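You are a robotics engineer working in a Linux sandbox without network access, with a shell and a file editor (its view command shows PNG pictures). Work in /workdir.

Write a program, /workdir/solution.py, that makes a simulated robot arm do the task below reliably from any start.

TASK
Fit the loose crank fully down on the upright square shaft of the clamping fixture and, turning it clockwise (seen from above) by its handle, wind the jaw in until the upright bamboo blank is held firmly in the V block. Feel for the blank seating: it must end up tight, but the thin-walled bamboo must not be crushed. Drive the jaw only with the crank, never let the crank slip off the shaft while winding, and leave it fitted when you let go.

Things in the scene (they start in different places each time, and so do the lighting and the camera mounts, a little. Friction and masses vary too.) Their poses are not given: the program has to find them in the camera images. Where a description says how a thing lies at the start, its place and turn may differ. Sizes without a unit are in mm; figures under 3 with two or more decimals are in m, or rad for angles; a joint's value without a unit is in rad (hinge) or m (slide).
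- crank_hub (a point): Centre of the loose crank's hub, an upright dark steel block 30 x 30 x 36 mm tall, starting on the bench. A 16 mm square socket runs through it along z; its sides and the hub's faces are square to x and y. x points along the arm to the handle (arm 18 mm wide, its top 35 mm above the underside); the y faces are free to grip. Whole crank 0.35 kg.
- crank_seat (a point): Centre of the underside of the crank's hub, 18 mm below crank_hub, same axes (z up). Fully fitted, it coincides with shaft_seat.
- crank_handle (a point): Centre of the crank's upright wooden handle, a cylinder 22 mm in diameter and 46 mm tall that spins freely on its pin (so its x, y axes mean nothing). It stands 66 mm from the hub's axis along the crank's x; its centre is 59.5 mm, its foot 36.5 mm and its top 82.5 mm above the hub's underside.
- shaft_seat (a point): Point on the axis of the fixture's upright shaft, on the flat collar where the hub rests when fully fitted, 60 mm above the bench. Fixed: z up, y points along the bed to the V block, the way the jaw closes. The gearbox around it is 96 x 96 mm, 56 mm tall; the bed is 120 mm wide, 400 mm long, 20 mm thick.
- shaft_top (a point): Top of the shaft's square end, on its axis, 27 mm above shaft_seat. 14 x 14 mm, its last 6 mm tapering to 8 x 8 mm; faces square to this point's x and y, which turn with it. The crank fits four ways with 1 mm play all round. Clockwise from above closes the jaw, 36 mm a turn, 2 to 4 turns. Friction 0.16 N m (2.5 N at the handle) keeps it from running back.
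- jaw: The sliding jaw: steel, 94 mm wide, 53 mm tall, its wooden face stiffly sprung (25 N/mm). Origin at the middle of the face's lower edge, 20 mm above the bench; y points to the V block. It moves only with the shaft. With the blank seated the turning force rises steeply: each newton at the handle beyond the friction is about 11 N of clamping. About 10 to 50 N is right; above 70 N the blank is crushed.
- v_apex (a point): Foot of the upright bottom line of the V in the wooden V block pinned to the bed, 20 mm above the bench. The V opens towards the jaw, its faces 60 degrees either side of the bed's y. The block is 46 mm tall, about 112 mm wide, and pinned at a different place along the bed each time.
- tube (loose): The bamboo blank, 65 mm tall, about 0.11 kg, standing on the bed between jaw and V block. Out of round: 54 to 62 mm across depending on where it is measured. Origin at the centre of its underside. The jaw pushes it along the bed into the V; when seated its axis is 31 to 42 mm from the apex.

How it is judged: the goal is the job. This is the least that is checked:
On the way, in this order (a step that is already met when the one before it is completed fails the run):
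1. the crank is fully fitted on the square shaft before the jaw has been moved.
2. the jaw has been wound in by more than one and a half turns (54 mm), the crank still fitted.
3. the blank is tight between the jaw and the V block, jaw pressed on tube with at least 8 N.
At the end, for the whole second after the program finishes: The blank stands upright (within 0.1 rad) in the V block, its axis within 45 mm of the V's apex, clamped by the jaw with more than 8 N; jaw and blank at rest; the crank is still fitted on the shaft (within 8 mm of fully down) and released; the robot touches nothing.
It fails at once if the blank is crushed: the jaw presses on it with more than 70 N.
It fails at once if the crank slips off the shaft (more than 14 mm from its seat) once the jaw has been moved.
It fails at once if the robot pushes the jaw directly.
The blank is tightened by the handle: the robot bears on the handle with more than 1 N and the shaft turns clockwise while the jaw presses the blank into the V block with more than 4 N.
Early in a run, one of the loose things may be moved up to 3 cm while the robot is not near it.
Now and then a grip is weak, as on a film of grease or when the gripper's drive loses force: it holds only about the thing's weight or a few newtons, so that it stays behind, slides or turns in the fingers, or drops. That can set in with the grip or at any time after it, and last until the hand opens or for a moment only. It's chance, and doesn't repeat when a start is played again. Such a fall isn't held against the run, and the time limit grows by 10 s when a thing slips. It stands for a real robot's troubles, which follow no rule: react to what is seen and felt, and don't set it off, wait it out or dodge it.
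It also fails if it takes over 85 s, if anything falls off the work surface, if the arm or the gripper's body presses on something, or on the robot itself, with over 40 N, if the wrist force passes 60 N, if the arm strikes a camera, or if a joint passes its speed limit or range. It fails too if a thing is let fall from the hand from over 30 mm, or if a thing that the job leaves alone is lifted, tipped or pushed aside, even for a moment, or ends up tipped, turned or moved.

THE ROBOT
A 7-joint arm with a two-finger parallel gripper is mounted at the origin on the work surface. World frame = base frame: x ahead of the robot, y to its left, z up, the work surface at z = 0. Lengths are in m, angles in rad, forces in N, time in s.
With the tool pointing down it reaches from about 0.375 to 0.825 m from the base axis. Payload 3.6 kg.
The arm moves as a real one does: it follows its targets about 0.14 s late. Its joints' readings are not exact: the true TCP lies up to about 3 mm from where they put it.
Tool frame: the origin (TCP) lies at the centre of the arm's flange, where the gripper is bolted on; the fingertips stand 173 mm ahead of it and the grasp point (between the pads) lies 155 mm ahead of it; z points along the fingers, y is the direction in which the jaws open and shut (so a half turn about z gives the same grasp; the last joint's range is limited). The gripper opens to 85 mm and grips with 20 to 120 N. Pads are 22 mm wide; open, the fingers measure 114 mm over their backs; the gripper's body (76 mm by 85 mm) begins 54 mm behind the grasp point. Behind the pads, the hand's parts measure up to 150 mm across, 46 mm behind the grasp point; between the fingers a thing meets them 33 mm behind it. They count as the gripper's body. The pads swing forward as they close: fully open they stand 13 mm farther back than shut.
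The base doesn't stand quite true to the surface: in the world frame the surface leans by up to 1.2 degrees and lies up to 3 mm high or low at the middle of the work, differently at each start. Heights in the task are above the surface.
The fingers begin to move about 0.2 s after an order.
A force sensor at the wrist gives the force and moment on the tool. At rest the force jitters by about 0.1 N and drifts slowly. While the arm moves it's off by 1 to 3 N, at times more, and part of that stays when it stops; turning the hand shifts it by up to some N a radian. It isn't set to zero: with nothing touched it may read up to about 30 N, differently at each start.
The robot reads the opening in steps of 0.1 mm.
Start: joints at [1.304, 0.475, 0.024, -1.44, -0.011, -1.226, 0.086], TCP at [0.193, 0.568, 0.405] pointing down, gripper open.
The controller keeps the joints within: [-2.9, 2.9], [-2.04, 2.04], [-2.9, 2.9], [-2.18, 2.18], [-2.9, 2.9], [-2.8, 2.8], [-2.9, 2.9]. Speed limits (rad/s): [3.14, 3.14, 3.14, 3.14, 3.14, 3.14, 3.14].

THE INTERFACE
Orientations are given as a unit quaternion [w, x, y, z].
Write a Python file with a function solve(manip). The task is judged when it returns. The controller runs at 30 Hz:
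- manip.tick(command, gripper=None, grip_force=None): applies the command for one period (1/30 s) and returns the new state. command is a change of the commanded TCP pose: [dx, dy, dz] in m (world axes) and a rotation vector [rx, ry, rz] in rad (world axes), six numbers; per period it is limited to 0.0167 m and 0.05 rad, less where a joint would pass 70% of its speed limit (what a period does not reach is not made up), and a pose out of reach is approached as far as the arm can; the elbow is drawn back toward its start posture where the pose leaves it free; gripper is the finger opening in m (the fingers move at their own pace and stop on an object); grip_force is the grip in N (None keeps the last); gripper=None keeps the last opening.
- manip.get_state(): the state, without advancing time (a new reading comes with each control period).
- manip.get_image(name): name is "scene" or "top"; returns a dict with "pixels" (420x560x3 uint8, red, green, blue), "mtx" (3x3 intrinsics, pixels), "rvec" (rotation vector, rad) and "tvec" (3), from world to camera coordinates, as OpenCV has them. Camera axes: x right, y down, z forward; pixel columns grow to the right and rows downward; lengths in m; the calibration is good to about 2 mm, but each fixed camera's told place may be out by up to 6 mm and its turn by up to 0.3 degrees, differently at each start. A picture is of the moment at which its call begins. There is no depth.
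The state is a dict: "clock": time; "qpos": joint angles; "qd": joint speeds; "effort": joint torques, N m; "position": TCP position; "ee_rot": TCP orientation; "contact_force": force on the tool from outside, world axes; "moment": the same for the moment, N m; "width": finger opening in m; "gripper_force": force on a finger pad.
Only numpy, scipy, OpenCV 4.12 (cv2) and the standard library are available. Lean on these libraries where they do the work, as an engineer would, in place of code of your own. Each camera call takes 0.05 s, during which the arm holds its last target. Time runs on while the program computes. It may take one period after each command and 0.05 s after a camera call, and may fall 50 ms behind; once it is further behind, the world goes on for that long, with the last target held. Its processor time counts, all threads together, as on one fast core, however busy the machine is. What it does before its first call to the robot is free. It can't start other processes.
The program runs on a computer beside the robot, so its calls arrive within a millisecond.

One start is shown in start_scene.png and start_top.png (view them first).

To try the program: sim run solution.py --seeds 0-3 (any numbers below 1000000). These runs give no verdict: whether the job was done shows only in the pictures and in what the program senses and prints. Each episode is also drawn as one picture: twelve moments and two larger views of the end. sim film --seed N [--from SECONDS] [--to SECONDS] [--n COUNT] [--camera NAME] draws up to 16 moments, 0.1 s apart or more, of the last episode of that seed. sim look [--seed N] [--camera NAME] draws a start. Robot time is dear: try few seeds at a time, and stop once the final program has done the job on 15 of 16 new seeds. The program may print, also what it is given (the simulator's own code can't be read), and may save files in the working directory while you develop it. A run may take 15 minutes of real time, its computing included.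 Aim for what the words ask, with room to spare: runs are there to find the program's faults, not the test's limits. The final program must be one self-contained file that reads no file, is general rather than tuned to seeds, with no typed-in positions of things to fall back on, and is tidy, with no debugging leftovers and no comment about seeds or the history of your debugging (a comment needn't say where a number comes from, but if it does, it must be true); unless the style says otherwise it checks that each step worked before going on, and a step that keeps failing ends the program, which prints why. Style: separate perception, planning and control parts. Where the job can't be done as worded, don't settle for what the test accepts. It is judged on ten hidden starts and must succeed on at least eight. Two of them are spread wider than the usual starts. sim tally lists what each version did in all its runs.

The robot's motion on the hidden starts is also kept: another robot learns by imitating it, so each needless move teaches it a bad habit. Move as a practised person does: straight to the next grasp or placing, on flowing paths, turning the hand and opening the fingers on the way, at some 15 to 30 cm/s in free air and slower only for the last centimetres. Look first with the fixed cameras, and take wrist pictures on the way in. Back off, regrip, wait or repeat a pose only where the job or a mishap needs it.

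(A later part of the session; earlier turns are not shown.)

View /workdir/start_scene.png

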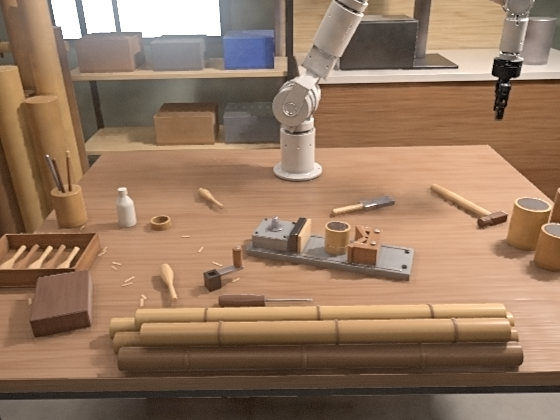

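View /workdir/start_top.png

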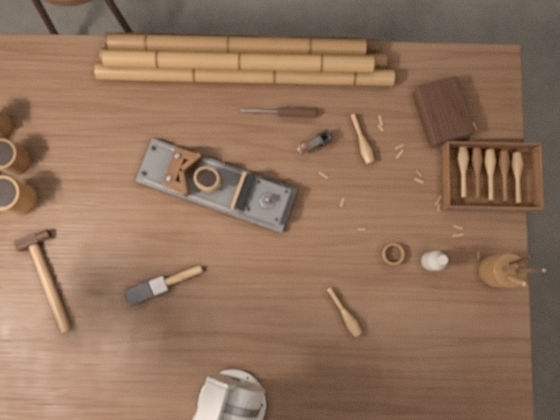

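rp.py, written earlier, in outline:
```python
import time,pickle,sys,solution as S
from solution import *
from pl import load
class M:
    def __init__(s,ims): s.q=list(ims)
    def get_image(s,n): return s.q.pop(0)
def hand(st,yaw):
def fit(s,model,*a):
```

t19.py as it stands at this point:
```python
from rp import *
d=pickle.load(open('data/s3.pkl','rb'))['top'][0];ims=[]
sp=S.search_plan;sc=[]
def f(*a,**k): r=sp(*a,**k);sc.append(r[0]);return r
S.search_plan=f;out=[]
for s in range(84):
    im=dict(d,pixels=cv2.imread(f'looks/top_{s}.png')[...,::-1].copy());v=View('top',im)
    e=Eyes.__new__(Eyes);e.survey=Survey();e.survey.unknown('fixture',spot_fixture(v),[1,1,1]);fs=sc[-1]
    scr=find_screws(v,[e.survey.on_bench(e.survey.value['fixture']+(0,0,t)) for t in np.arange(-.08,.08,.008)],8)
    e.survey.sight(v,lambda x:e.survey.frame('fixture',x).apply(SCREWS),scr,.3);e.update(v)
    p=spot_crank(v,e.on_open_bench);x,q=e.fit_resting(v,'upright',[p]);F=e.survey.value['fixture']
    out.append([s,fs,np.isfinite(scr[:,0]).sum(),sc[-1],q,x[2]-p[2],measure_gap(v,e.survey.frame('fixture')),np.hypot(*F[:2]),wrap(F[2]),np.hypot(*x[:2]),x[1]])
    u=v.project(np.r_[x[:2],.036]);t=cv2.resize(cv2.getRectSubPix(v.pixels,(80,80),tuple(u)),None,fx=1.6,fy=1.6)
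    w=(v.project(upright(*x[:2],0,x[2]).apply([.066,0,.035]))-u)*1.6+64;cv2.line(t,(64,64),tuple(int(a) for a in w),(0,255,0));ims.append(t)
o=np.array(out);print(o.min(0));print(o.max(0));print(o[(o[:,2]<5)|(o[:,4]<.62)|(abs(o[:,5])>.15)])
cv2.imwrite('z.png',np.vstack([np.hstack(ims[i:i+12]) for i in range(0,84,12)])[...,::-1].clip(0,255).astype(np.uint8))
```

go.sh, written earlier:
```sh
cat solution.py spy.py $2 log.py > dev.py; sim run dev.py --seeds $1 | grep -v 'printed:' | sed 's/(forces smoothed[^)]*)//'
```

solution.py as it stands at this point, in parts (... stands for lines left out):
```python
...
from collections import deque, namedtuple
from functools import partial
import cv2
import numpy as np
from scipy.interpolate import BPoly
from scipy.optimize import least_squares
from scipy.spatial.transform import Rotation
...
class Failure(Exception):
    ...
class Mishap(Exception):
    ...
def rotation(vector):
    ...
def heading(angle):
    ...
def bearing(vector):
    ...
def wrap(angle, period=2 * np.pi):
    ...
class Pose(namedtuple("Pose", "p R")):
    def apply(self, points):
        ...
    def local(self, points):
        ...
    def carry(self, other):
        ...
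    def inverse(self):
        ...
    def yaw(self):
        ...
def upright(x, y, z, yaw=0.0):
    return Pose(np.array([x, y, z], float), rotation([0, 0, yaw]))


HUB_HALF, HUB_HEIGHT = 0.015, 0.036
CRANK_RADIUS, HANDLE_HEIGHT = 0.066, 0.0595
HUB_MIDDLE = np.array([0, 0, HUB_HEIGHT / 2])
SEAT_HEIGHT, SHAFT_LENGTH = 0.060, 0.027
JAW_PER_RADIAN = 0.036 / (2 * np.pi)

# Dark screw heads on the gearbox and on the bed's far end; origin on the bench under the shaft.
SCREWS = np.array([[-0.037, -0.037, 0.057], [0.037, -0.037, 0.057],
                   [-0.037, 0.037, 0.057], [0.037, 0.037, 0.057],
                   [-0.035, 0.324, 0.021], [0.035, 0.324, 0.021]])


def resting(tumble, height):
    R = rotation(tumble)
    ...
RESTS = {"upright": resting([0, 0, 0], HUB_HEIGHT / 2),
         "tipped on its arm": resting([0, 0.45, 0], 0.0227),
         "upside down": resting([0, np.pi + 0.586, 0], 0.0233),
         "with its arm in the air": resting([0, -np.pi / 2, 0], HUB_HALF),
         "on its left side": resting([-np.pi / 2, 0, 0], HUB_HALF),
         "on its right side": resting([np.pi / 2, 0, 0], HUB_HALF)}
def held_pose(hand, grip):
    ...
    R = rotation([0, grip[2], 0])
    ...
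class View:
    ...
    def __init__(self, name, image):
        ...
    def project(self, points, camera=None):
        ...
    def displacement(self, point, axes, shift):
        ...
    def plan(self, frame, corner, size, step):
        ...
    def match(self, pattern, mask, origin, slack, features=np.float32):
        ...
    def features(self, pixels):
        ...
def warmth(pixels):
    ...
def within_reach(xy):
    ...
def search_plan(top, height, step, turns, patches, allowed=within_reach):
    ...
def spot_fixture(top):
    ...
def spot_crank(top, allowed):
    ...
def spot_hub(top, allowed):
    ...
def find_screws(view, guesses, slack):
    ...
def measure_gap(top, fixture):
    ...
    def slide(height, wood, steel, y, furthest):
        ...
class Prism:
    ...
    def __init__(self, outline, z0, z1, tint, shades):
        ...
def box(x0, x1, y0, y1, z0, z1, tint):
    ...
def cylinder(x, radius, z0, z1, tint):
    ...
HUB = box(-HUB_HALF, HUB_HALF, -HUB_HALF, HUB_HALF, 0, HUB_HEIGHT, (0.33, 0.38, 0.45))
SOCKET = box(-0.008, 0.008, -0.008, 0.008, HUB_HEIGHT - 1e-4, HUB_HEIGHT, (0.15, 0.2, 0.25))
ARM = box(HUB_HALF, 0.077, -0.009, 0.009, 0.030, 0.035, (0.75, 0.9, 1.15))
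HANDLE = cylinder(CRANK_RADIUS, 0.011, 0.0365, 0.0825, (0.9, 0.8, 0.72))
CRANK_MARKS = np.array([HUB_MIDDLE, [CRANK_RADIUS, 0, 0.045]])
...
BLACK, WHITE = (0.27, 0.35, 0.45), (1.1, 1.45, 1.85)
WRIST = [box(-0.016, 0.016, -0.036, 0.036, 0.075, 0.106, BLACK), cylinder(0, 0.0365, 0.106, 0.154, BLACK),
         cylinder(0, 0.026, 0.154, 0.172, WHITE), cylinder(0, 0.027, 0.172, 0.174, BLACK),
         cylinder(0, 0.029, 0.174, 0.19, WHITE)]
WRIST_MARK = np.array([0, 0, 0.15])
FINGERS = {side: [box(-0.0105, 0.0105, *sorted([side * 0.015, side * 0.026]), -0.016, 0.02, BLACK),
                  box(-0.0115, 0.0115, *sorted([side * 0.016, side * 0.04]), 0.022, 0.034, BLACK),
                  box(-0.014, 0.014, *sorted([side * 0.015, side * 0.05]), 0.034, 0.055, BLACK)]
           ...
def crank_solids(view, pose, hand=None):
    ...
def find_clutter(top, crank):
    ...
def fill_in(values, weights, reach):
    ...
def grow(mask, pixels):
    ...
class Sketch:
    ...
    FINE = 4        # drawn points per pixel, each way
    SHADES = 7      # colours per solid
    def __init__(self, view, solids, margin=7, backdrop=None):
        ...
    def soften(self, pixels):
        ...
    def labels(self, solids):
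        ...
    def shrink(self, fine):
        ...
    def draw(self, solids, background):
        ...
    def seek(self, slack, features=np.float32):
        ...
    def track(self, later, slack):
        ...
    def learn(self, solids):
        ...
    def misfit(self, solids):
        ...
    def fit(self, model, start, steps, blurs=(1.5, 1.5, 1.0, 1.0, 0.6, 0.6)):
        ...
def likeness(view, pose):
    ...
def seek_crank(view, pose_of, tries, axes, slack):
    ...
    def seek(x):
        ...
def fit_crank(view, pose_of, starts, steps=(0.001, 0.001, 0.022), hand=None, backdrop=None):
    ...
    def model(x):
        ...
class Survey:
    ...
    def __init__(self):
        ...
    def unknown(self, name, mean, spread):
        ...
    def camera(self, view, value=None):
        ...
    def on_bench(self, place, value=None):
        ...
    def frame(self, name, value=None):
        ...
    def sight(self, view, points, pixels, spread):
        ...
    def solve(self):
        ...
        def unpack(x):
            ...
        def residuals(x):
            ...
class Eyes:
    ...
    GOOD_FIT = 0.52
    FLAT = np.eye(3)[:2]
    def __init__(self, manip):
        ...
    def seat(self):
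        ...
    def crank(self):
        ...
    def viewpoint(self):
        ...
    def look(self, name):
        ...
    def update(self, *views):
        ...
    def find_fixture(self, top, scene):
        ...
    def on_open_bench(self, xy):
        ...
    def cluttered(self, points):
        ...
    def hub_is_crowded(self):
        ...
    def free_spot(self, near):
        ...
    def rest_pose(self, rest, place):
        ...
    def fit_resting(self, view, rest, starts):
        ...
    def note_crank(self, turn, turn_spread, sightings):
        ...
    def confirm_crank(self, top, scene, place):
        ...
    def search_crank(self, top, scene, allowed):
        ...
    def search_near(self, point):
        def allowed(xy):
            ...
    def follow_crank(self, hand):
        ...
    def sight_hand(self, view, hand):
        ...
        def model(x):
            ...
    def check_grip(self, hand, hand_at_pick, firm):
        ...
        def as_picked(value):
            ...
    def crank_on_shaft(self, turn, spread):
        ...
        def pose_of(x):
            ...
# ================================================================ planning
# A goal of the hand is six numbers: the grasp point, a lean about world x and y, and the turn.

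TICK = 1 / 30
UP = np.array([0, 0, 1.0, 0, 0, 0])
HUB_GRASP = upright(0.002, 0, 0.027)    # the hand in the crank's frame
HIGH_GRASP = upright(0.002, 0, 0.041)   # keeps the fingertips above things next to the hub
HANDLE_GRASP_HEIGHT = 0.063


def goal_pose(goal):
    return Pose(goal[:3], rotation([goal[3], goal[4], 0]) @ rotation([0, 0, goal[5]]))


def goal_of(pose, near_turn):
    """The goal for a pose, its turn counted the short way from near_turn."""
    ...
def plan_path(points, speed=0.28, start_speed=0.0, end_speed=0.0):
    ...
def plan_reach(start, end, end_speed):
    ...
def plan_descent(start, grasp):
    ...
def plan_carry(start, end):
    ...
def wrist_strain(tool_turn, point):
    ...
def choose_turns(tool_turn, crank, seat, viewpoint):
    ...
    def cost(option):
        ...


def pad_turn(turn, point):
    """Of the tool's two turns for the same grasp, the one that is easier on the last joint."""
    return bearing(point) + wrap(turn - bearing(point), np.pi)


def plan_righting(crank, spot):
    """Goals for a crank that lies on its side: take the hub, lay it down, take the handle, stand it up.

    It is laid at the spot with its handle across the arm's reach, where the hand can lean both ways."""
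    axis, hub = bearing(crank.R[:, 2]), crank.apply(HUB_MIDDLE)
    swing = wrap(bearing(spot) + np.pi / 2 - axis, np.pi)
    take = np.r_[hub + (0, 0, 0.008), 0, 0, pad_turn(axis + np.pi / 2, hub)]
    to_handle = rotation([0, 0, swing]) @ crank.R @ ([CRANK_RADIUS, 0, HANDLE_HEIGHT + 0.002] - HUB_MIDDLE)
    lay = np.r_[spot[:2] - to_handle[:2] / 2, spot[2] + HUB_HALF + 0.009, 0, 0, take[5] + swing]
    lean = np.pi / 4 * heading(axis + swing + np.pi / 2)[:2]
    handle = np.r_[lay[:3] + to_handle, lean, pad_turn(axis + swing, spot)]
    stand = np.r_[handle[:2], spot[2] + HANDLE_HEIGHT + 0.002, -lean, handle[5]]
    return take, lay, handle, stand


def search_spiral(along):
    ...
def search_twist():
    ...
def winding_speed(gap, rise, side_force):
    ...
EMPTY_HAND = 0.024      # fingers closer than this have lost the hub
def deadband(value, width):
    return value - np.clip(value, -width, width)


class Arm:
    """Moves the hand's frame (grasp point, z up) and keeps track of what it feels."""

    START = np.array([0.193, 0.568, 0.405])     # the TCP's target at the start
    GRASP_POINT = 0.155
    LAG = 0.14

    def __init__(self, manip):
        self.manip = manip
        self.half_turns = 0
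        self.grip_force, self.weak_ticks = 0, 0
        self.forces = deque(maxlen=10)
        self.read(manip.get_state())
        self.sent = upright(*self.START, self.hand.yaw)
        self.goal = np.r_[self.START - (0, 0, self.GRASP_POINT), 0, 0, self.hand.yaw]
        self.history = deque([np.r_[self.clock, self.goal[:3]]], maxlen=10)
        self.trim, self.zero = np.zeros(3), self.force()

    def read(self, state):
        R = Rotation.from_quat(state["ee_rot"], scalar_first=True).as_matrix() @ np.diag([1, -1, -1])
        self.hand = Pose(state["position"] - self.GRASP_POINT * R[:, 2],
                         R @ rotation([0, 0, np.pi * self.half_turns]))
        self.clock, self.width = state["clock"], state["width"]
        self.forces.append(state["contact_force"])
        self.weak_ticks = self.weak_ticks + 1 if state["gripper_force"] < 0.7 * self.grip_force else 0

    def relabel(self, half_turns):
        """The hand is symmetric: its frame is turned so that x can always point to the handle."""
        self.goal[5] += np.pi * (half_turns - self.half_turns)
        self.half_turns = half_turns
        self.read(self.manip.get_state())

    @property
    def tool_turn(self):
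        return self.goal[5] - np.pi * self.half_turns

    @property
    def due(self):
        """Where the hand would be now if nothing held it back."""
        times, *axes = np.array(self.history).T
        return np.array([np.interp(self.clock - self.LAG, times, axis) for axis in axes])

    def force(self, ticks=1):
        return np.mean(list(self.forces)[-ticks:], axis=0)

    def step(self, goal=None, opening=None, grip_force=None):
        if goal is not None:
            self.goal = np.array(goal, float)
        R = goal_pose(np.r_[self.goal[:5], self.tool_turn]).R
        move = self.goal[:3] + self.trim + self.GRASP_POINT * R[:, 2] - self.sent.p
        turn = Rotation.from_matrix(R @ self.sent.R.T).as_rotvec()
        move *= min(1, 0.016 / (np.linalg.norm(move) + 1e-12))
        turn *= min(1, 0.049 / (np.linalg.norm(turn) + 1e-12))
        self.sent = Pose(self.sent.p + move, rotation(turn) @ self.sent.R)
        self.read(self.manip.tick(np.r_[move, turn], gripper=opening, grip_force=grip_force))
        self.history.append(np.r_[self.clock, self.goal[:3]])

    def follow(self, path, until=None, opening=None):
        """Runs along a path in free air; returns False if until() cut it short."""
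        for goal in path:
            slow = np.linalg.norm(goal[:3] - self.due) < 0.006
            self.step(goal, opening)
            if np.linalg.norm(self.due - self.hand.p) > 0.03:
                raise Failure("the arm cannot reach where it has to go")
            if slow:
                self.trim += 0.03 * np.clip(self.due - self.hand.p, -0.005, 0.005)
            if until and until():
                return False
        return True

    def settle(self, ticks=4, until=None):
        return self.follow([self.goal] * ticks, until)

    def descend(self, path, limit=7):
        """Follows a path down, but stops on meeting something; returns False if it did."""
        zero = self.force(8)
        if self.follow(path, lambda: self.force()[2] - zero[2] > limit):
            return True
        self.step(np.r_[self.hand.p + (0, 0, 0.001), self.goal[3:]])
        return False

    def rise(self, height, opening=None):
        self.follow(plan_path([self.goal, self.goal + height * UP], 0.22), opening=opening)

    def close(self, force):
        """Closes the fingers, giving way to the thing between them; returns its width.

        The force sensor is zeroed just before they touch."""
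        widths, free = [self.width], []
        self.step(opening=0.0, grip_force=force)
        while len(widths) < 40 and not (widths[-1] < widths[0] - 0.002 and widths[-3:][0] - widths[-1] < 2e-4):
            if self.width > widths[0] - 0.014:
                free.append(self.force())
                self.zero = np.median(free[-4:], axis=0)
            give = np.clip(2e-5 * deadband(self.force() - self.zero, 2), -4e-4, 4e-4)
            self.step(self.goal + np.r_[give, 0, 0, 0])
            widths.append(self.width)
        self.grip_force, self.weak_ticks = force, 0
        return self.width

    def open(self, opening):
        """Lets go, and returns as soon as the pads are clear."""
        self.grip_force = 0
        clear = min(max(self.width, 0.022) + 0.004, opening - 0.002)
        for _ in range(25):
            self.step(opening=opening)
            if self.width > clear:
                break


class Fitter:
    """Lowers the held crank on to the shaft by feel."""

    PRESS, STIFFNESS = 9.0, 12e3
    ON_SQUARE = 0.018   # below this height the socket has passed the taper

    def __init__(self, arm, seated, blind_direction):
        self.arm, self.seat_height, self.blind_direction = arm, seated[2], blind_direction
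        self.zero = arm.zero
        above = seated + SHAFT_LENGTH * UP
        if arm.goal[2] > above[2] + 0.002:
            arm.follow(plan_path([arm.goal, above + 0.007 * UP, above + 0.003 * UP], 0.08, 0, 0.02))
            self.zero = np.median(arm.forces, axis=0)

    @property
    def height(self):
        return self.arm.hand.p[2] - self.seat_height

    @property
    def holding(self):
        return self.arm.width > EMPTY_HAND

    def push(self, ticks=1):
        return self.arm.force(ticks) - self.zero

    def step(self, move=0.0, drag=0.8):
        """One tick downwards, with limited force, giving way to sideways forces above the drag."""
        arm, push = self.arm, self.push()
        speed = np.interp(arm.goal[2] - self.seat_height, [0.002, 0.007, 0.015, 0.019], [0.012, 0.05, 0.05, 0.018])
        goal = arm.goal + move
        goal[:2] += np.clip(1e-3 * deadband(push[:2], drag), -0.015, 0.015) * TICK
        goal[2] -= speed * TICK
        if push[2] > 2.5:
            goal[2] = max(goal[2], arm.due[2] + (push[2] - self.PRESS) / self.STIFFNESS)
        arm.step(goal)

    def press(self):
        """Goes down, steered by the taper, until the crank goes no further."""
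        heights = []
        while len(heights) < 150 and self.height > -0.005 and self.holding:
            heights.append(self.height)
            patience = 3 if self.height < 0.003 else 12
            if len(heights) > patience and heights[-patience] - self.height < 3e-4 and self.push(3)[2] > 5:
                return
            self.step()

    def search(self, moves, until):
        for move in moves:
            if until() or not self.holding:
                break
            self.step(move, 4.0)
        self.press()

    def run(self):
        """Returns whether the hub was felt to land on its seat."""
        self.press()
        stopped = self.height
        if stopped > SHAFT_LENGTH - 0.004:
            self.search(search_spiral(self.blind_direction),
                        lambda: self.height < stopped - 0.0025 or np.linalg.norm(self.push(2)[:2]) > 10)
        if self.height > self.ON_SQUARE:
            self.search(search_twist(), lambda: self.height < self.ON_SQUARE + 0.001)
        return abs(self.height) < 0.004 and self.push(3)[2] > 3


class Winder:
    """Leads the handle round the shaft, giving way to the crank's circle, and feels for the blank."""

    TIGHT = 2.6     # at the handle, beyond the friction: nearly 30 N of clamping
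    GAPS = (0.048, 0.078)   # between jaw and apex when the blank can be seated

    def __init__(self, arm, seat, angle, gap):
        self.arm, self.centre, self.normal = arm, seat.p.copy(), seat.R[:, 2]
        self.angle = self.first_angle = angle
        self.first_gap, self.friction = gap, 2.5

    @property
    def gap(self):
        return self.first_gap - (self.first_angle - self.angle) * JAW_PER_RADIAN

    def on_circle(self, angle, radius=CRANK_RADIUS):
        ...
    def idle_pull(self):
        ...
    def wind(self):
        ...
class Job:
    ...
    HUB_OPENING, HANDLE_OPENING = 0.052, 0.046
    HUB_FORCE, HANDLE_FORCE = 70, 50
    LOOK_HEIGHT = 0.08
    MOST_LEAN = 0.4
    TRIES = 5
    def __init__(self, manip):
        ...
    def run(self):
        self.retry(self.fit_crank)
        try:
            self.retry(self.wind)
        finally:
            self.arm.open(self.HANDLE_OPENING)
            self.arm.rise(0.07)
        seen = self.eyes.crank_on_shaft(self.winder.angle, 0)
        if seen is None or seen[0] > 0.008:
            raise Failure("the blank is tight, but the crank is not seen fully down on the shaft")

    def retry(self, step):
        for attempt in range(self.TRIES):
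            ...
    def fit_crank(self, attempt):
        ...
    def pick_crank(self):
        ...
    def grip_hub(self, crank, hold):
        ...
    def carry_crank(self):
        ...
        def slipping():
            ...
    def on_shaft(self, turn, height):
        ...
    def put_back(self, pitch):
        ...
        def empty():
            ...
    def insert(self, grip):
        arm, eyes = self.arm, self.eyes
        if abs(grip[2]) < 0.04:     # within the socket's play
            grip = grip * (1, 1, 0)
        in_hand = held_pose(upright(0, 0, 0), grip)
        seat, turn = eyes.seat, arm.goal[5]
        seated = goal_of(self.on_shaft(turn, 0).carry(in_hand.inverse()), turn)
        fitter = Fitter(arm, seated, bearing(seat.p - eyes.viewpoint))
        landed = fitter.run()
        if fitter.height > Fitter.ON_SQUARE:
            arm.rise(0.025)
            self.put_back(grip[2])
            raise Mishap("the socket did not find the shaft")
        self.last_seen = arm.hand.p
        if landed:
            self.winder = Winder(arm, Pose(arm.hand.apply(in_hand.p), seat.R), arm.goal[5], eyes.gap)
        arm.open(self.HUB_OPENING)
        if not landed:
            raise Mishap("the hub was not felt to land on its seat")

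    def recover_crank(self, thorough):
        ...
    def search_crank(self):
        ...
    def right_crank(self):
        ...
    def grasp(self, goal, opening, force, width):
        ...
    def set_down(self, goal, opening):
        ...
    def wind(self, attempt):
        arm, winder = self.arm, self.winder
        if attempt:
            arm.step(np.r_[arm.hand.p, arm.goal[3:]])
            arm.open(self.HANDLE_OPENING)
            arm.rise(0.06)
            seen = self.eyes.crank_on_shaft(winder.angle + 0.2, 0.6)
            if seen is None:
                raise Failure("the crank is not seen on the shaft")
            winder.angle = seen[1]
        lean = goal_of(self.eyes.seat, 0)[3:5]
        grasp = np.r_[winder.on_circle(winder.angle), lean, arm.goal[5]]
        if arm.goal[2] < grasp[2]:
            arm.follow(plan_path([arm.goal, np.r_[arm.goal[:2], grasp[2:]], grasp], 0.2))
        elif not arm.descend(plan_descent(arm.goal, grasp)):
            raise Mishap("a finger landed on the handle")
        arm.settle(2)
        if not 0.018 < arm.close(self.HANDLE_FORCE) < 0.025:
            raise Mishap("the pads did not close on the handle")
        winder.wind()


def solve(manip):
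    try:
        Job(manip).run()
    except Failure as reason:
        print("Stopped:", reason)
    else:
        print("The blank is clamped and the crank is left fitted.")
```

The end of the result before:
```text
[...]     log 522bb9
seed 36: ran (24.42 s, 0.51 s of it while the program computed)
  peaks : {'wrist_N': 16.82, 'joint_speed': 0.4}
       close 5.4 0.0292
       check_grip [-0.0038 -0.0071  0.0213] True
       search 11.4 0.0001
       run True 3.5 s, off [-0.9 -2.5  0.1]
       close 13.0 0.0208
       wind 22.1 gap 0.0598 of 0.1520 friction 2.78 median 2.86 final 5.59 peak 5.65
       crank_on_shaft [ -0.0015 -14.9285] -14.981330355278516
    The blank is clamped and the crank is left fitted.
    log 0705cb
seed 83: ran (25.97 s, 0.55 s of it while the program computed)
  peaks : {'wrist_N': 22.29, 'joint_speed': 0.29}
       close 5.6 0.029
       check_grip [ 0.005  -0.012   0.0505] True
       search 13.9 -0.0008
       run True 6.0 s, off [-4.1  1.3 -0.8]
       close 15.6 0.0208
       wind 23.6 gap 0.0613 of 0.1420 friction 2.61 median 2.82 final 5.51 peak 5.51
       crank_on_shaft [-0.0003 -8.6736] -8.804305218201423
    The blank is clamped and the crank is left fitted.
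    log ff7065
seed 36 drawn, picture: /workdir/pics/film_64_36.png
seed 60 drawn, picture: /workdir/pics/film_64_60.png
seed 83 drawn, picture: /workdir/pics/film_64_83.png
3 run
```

```bash
cd /workdir; cat spy.py; python3 pl.py data/run_0705cb.pkl 7 13 a.png; python3 pl.py data/run_ff7065.pkl 7 15 b.png
```

View /workdir/a.png

View /workdir/b.png

View /workdir/pics/film_64_83.png

```text

np.set_printoptions(precision=4,suppress=True,linewidth=200)
LOG=[]
def _spy(cls,name,show):
    f=getattr(cls,name)
    def g(s,*a,**k):
        r=f(s,*a,**k); t=show(s,r,*a)
        if t is not None: print('  ',name,*t)
        return r
    setattr(cls,name,g)
_spy(Eyes,'check_grip',lambda s,r,*a:(r,a[2]))
_spy(Eyes,'crank_on_shaft',lambda s,r,*a:(r,a[0]))
_spy(Eyes,'search_crank',lambda s,r,*a:(r,s.rest,s.crank.p))
_spy(Arm,'close',lambda s,r,*a:(round(s.clock,1),round(r,4)))
_spy(Fitter,'search',lambda s,r,*a:(round(s.arm.clock,1),round(s.height,4)))
_fi=Fitter.__init__
def _init(s,arm,seated,b): s.seated=seated; s.t0=arm.clock; _fi(s,arm,seated,b)
Fitter.__init__=_init
_spy(Fitter,'run',lambda s,r:(r,round(s.arm.clock-s.t0,1),'s, off',((s.arm.hand.p-s.seated[:3])*1e3).round(1)))
_spy(Winder,'wind',lambda s,r:(round(s.arm.clock,1),'gap %.4f of %.4f friction %.2f median %.2f final %.2f peak %.2f'%(s.gap,s.first_gap,s.idle_pull(),np.median(s.pulls),np.mean(s.pulls[-4:]),np.convolve(s.pulls[-30:],np.ones(4)/4,'valid').max())))
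_ws=winding_speed
_wf=Winder.idle_pull
def _fr(s):
    r=_wf(s);f=s.arm.force()-s.arm.zero;LOG.append([s.arm.clock,s.gap,s.pulls[-1],r,0,f@heading(s.angle),f[2],np.linalg.norm(s.arm.goal[:3]-s.arm.due)/.14,*s.centre[:2],0,0]);return r
Winder.idle_pull=_fr
_spy(Eyes,'hub_is_crowded',lambda s,r:(r,) if r else None)
```

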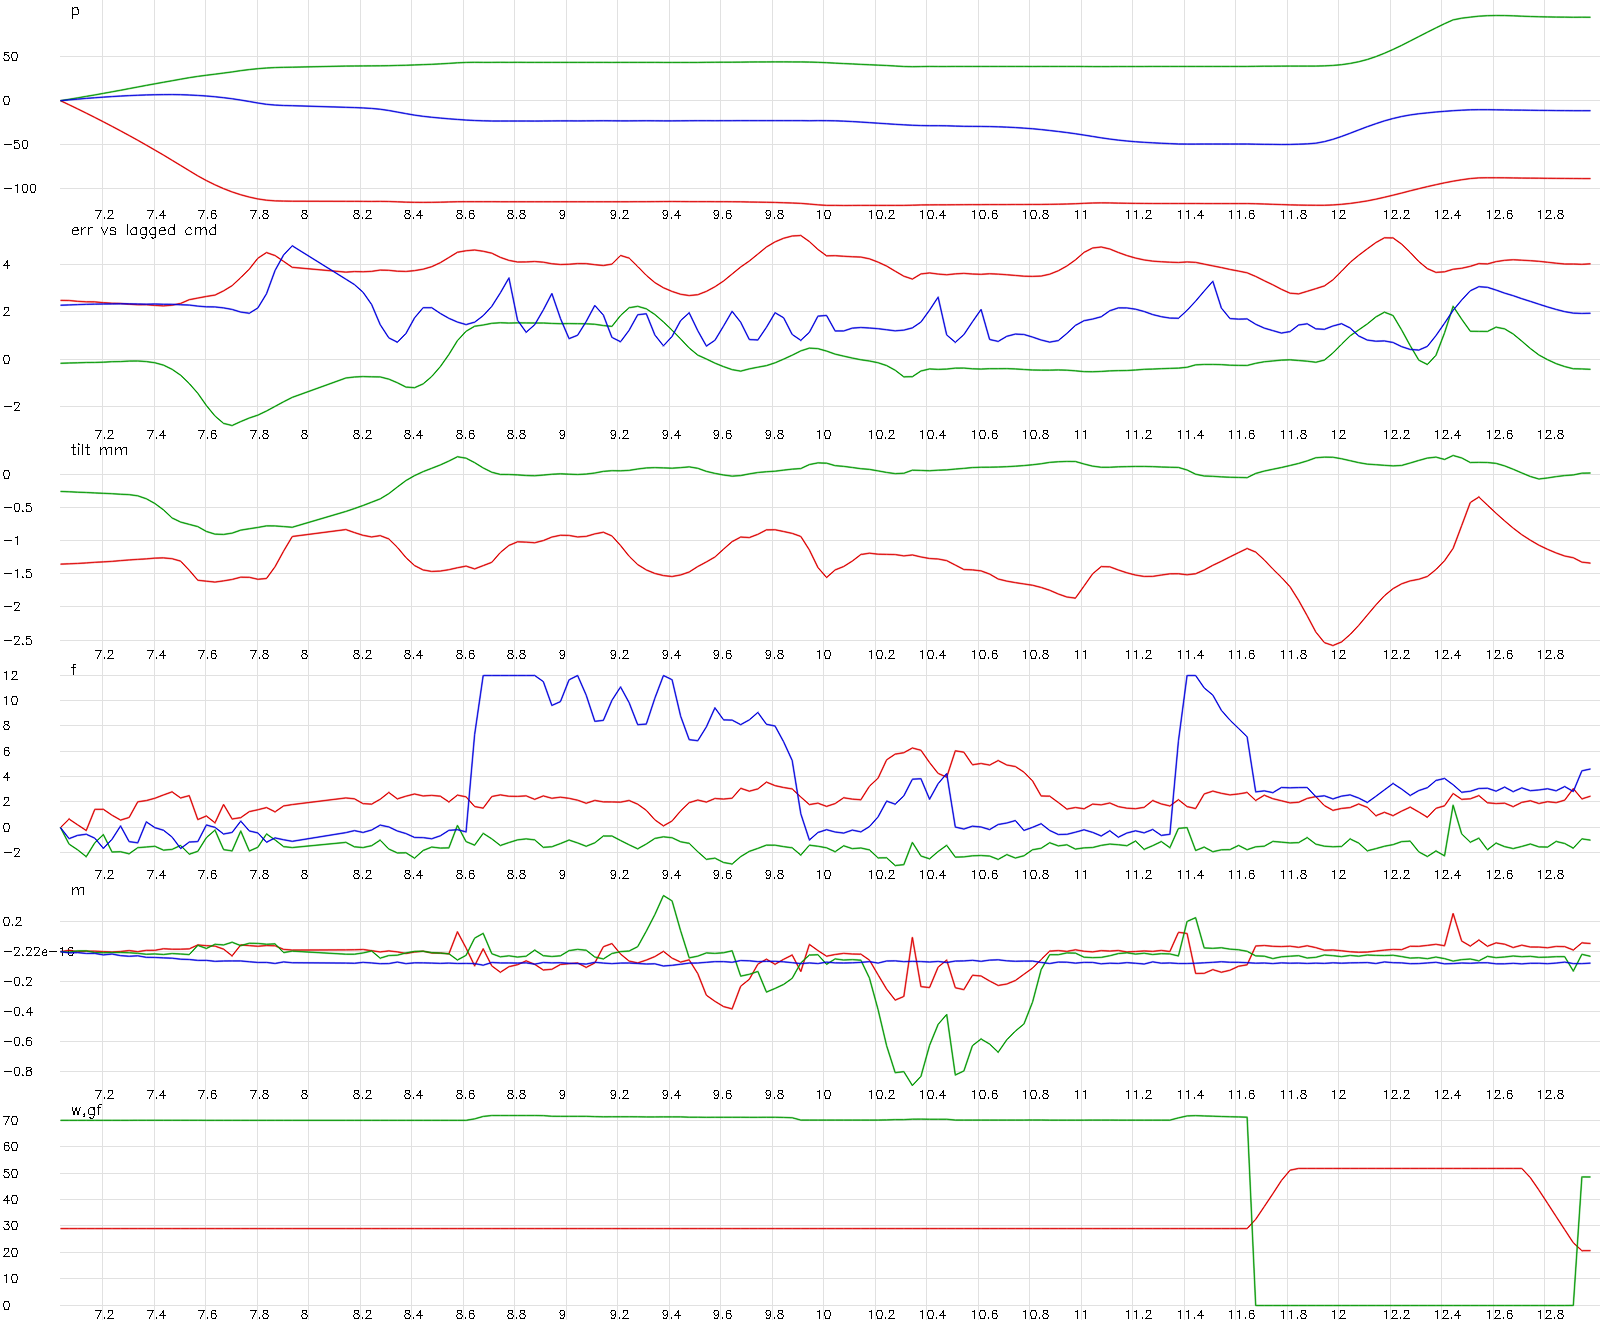

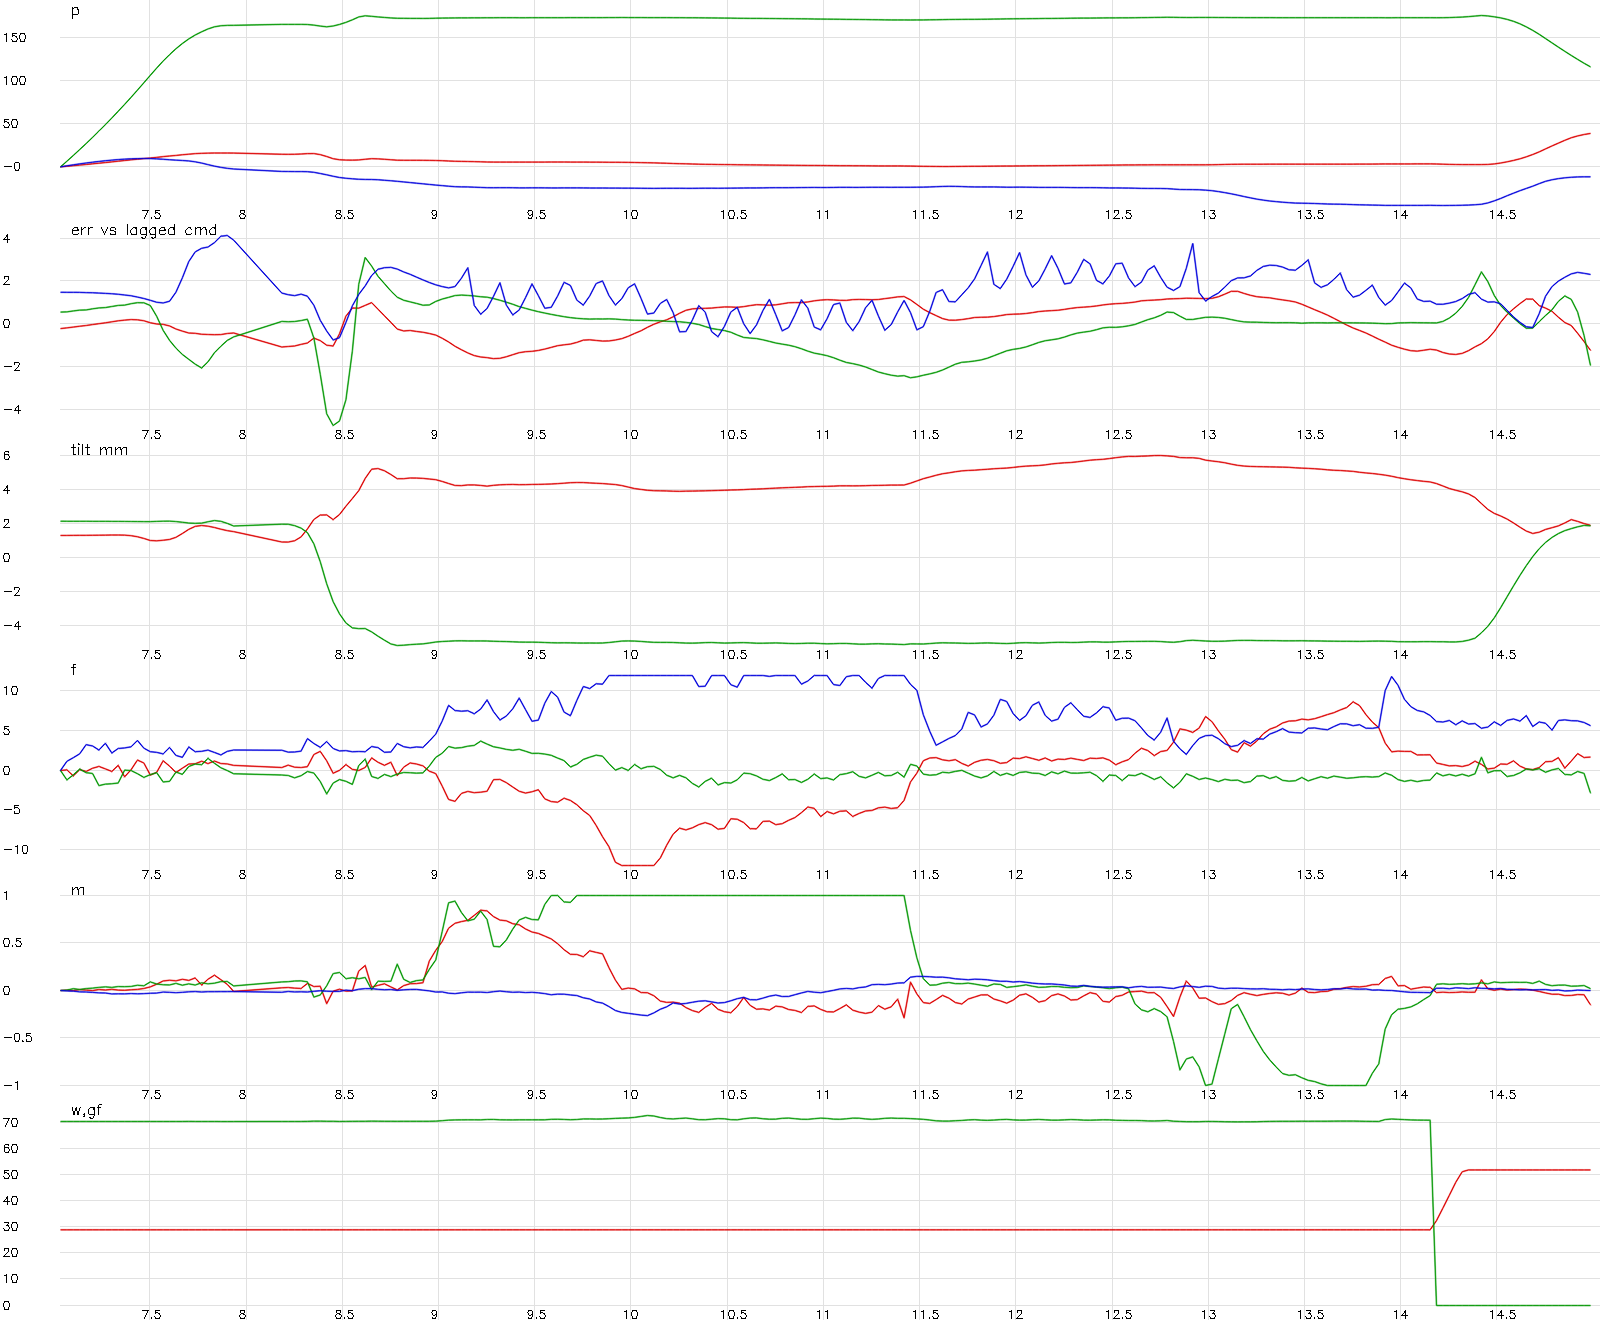

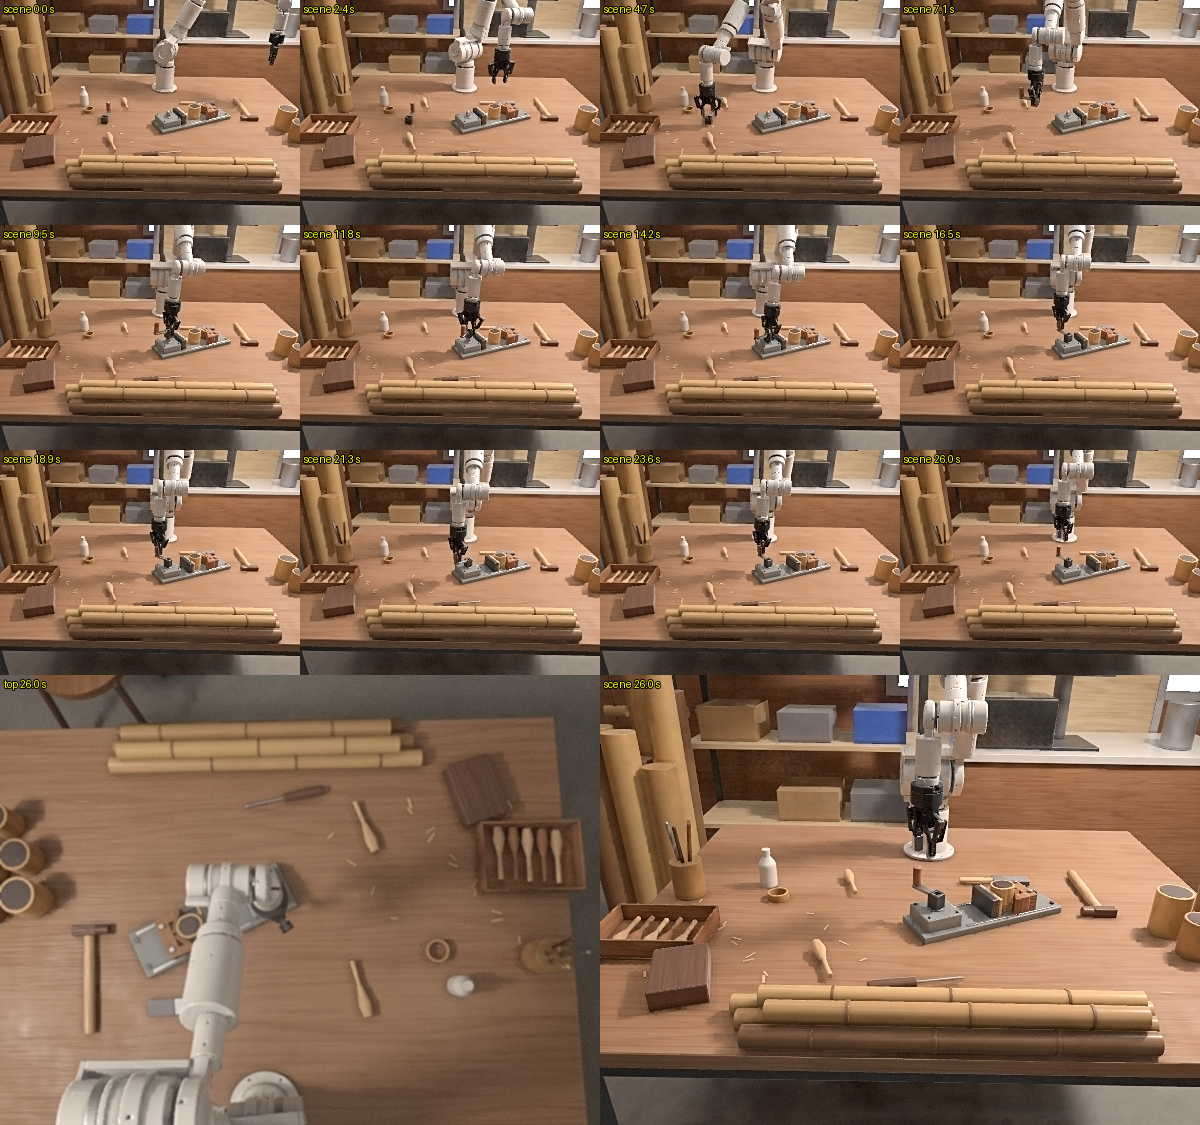

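```bash
cd /workdir; export OMP_NUM_THREADS=1; cat log.py; sed -n 1,15p pl.py; cat > t22.py <<'E'
from rp import *
import glob
Qs=[];P=[];Z=[]
for f in glob.glob('data/run_*.pkl'):
    D,I=load(f);Qs.append(D['qpos'][::5]);P.append(D['position'][::5]);Z.append(D['R'][::5,:,2])
Qs,P,Z=map(np.concatenate,(Qs,P,Z))
def res(x):
    h,a,b,w=x
    return np.linalg.norm(P-w*Z-(0,0,h),axis=1)-np.sqrt(a*a+b*b+2*a*b*np.cos(Qs[:,3]))
r=least_squares(res,[.34,.42,.4,.12]);print(r.x,np.abs(r.fun).max(),r.fun.std(),Qs.min(0),Qs.max(0))
h,a,b,w=r.x;d=np.sqrt(a*a+b*b+2*a*b*np.cos(2.18))
for z in (.03,.09,.123,.2): print(z,d,np.sqrt(d*d-(z+.155+w-h)**2))
D,I=load('data/run_0705cb.pkl');k=np.argmin(D['qpos'][:,3]);print(D['qpos'][k],D['position'][k])
E
python3 t22.py; echo "print(o[np.argsort(o[:,7])][:6]);print(o[np.argsort(o[:,7])][-3:])" >> t19.py; python3 t19.py | tail -9
```

```text

import pickle as _pk, hashlib as _hl
class _Rec:
    def __init__(s,m): s.m=m; s.T=[]; s.I=[]; s.N=[]
    def tick(s,c,gripper=None,grip_force=None):
        st=s.m.tick(c,gripper=gripper,grip_force=grip_force); s.T.append((np.array(c),gripper,st)); return st
    def get_state(s): return s.m.get_state()
    def get_image(s,n):
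        st=s.m.get_state(); im=s.m.get_image(n); s.I.append((n,st,im)); return im
_solve=solve
def solve(manip):
    r=_Rec(manip)
    try: _solve(r)
    finally:
        for n in ('top','scene'): r.get_image(n)
        n=_hl.md5(np.array(r.I[0][2]['tvec']).tobytes()).hexdigest()[:6]
        _pk.dump((r.T,r.I),open(f'/workdir/data/run_{n}.pkl','wb')); np.save(f'/workdir/data/run_{n}.npy',np.array(globals().get('LOG',[]))); print('log',n)
import pickle,sys,numpy as np,cv2
from scipy.spatial.transform import Rotation as Ro
def load(f):
    T,I=pickle.load(open(f,'rb'))
    g=lambda k:np.array([t[2][k] for t in T])
    D={k:g(k) for k in T[0][2]};D['R']=Ro.from_quat(D['ee_rot'],scalar_first=True).as_matrix()
    D['p']=D['position']+.155*D['R'][:,:,2];D['c']=np.array([t[0] for t in T]);D['t']=D['clock'];D['f']=D['contact_force']
    D['cp']=I[0][1]['position']+np.cumsum(D['c'][:,:3],0)
    return D,I
def plot(t,panels,out='z.png',W=1600,H=220):
    ims=[]
    for name,y in panels:
        y=np.array(y,float).reshape(len(t),-1);im=np.full((H,W,3),255,np.uint8);lo,hi=np.nanmin(y),np.nanmax(y)+1e-9
        X=lambda x:60+(x-t[0])/(t[-1]-t[0])*(W-70);Y=lambda v:H-15-(v-lo)/(hi-lo)*(H-30)
        def ticks(a,b,n):
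[0.2551 0.3943 0.4898 0.1674] 0.04223663042104536 0.010319166708180396 [-0.9929  0.1384 -0.6094 -2.163  -0.5473 -1.3718 -2.542 ] [ 1.3077  0.915   0.4459 -1.2317  0.7307 -0.3037  2.3852]
0.03 0.41753444299385717 0.4060296415718473
0.09 0.41753444299385717 0.3867548999654957
0.123 0.41753444299385717 0.3716260999904573
0.2 0.41753444299385717 0.3207252788134677
[-0.0112  0.2751 -0.1915 -2.1633  0.0651 -0.7275 -1.3372] [ 0.3549 -0.1102  0.2783]
[[36.      1.5727  5.      1.7624  0.6815 -0.1451  0.154   0.41   -0.4534  0.6354 -0.1357]
 [35.      1.5105  6.      1.7599  0.6993 -0.0296  0.132   0.4248 -0.2763  0.5533 -0.3497]
 [ 9.      1.6044  6.      1.9965  0.7836 -0.1369  0.169   0.4295 -0.0335  0.5041 -0.3397]
 [74.      1.6375  6.      1.9825  0.7834  0.0858  0.153   0.4328  0.2005  0.6048 -0.1678]
 [34.      1.525   6.      1.5926  0.7065 -0.0026  0.164   0.4349  0.0502  0.5345 -0.296 ]
 [21.      1.5383  4.      1.8257  0.774   0.0192  0.176   0.436   0.05    0.531  -0.2618]]
[[62.      1.6044  6.      2.0423  0.7978  0.0064  0.171   0.6371  0.0085  0.6748 -0.4053]
 [32.      1.541   6.      1.8888  0.7248 -0.0624  0.173   0.6419  0.2614  0.4937 -0.0657]
 [45.      1.5318  6.      2.012   0.6905  0.0533  0.165   0.6442  0.2497  0.6885 -0.3816]]
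```

```bash
cd /workdir; python3 - <<'E'
s=open('solution.py').read()
def R(a,b):
    global s
    assert s.count(a)==1,a
    s=s.replace(a,b)
R('''            patience = 3 if self.height < 0.003 else 12
''','''            steered = np.linalg.norm(self.push(3)[:2]) > 2
            patience = 3 if self.height < 0.003 else 40 if steered else 10
''')
R("np.clip(1e-3 * deadband(push[:2], drag)","np.clip(1.3e-3 * deadband(push[:2], drag)")
R("if abs(grip[2]) < 0.04: ","if abs(grip[2]) < 0.07: ")
R('''HANDLE_GRASP_HEIGHT = 0.063
''','''HANDLE_GRASP_HEIGHT = 0.063
INNER_REACH = 0.365                     # of the upright hand at the height of the fitted handle
''')
R('''def plan_righting(''','''def winding_attitude(seat, tool_turn):
    """Lean and turn of the tool on the handle. Near the base it leans out, to spare the elbow's range."""
    lean, outward = goal_of(seat, 0)[3:5], bearing(seat.p)
    short = INNER_REACH + CRANK_RADIUS - np.linalg.norm(seat.p[:2])
    if short <= 0:
        return np.r_[lean, tool_turn]
    return np.r_[lean + (0.04 + short / 0.27) * heading(outward + np.pi / 2)[:2], outward]


def plan_righting(''')
R('''        lean = goal_of(self.eyes.seat, 0)[3:5]
        grasp = np.r_[winder.on_circle(winder.angle), lean, arm.goal[5]]
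        if arm.goal[2] < grasp[2]:
''','''        grasp = np.r_[winder.on_circle(winder.angle), winding_attitude(self.eyes.seat, arm.tool_turn)]
        grasp[5] += np.pi * arm.half_turns
        if abs(grasp[5] - arm.goal[5]) > 0.05:
            above = grasp + 0.065 * UP
            lifted = np.r_[arm.goal[:2], above[2], arm.goal[3:]]
            arm.follow(plan_path([arm.goal, lifted, lifted, lifted, above]))
        if arm.goal[2] < grasp[2]:
''')
R('''            raise Failure("the blank is tight, but the crank is not seen fully down on the shaft")
''','''            raise Failure("the blank is tight, but the crank is not seen fully down on the shaft")
        print(f"Done: jaw wound in {1000 * self.winder.travel:.0f} mm, blank clamped with about "
              f"{self.winder.clamping:.0f} N, crank left fitted.")
''')
R('''        print("Stopped:", reason)
    else:
        print("The blank is clamped and the crank is left fitted.")
''','''        print("Stopped:", reason)
''')
R('''    @property
    def gap(self):
        return self.first_gap - (self.first_angle - self.angle) * JAW_PER_RADIAN
''','''    @property
    def travel(self):
        return (self.first_angle - self.angle) * JAW_PER_RADIAN

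    @property
    def gap(self):
        return self.first_gap - self.travel

    @property
    def clamping(self):
        return CLAMPING_RATIO * (np.mean(self.pulls[-4:]) - self.idle_pull())
''')
R('''JAW_PER_RADIAN = 0.036 / (2 * np.pi)
''','''JAW_PER_RADIAN = 0.036 / (2 * np.pi)
CLAMPING_RATIO = 11     # force on the blank per force at the handle beyond the friction
''')
R('''        self.first_gap, self.friction = gap, 2.5
''','''        self.first_gap, self.friction = gap, 2.5
        self.angles, self.pulls = [], []
''')
open('solution.py','w').write(s)
E
echo "INNER_REACH=0.405" > h_lean.py; bash go.sh 36 h_lean.py; bash go.sh 83,70
```

```text
seed 36: ran (26.66 s, 0.64 s of it while the program computed)
  peaks : {'wrist_N': 19.27, 'joint_speed': 0.43}
       close 5.5 0.0292
       check_grip [-0.0039 -0.0068  0.0265] True
       search 11.4 0.0003
       run True 3.4 s, off [-0.8 -3.2  0.3]
       close 15.1 0.0209
       wind 24.3 gap 0.0597 of 0.1520 friction 2.77 median 2.98 final 5.78 peak 5.78
       crank_on_shaft [ -0.0013 -14.888 ] -15.003567586648364
    Done: jaw wound in 92 mm, blank clamped with about 33 N, crank left fitted.
    log 0705cb
seed 36 drawn, picture: /workdir/pics/film_65_36.png
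1 run
seed 83: ran (22.42 s, 0.61 s of it while the program computed)
  peaks : {'wrist_N': 13.4, 'joint_speed': 0.29}
       close 5.7 0.029
       check_grip [ 0.0049 -0.0119  0.0511] True
       run True 2.5 s, off [-4.2  1.6 -1.2]
       close 12.1 0.0208
       wind 20.1 gap 0.0619 of 0.1420 friction 2.50 median 3.05 final 5.43 peak 5.50
       crank_on_shaft [-0.0002 -8.6739] -8.824527153913174
    Done: jaw wound in 80 mm, blank clamped with about 32 N, crank left fitted.
    log ff7065
seed 70: ran (24.89 s, 0.57 s of it while the program computed)
  peaks : {'wrist_N': 24.16, 'joint_speed': 0.32}
       close 5.4 0.0293
       check_grip [-0.0014 -0.009   0.0375] True
       search 12.0 -0.0003
       run True 4.6 s, off [-5.6  1.2 -0.3]
       close 13.6 0.0208
       wind 22.5 gap 0.0601 of 0.1510 friction 3.41 median 2.94 final 6.43 peak 6.43
       crank_on_shaft [ -0.0016 -16.9536] -17.03608328308068
    Done: jaw wound in 91 mm, blank clamped with about 33 N, crank left fitted.
    log f26a76
seed 70 drawn, picture: /workdir/pics/film_67_70.png
seed 83 drawn, picture: /workdir/pics/film_67_83.png
2 run
```

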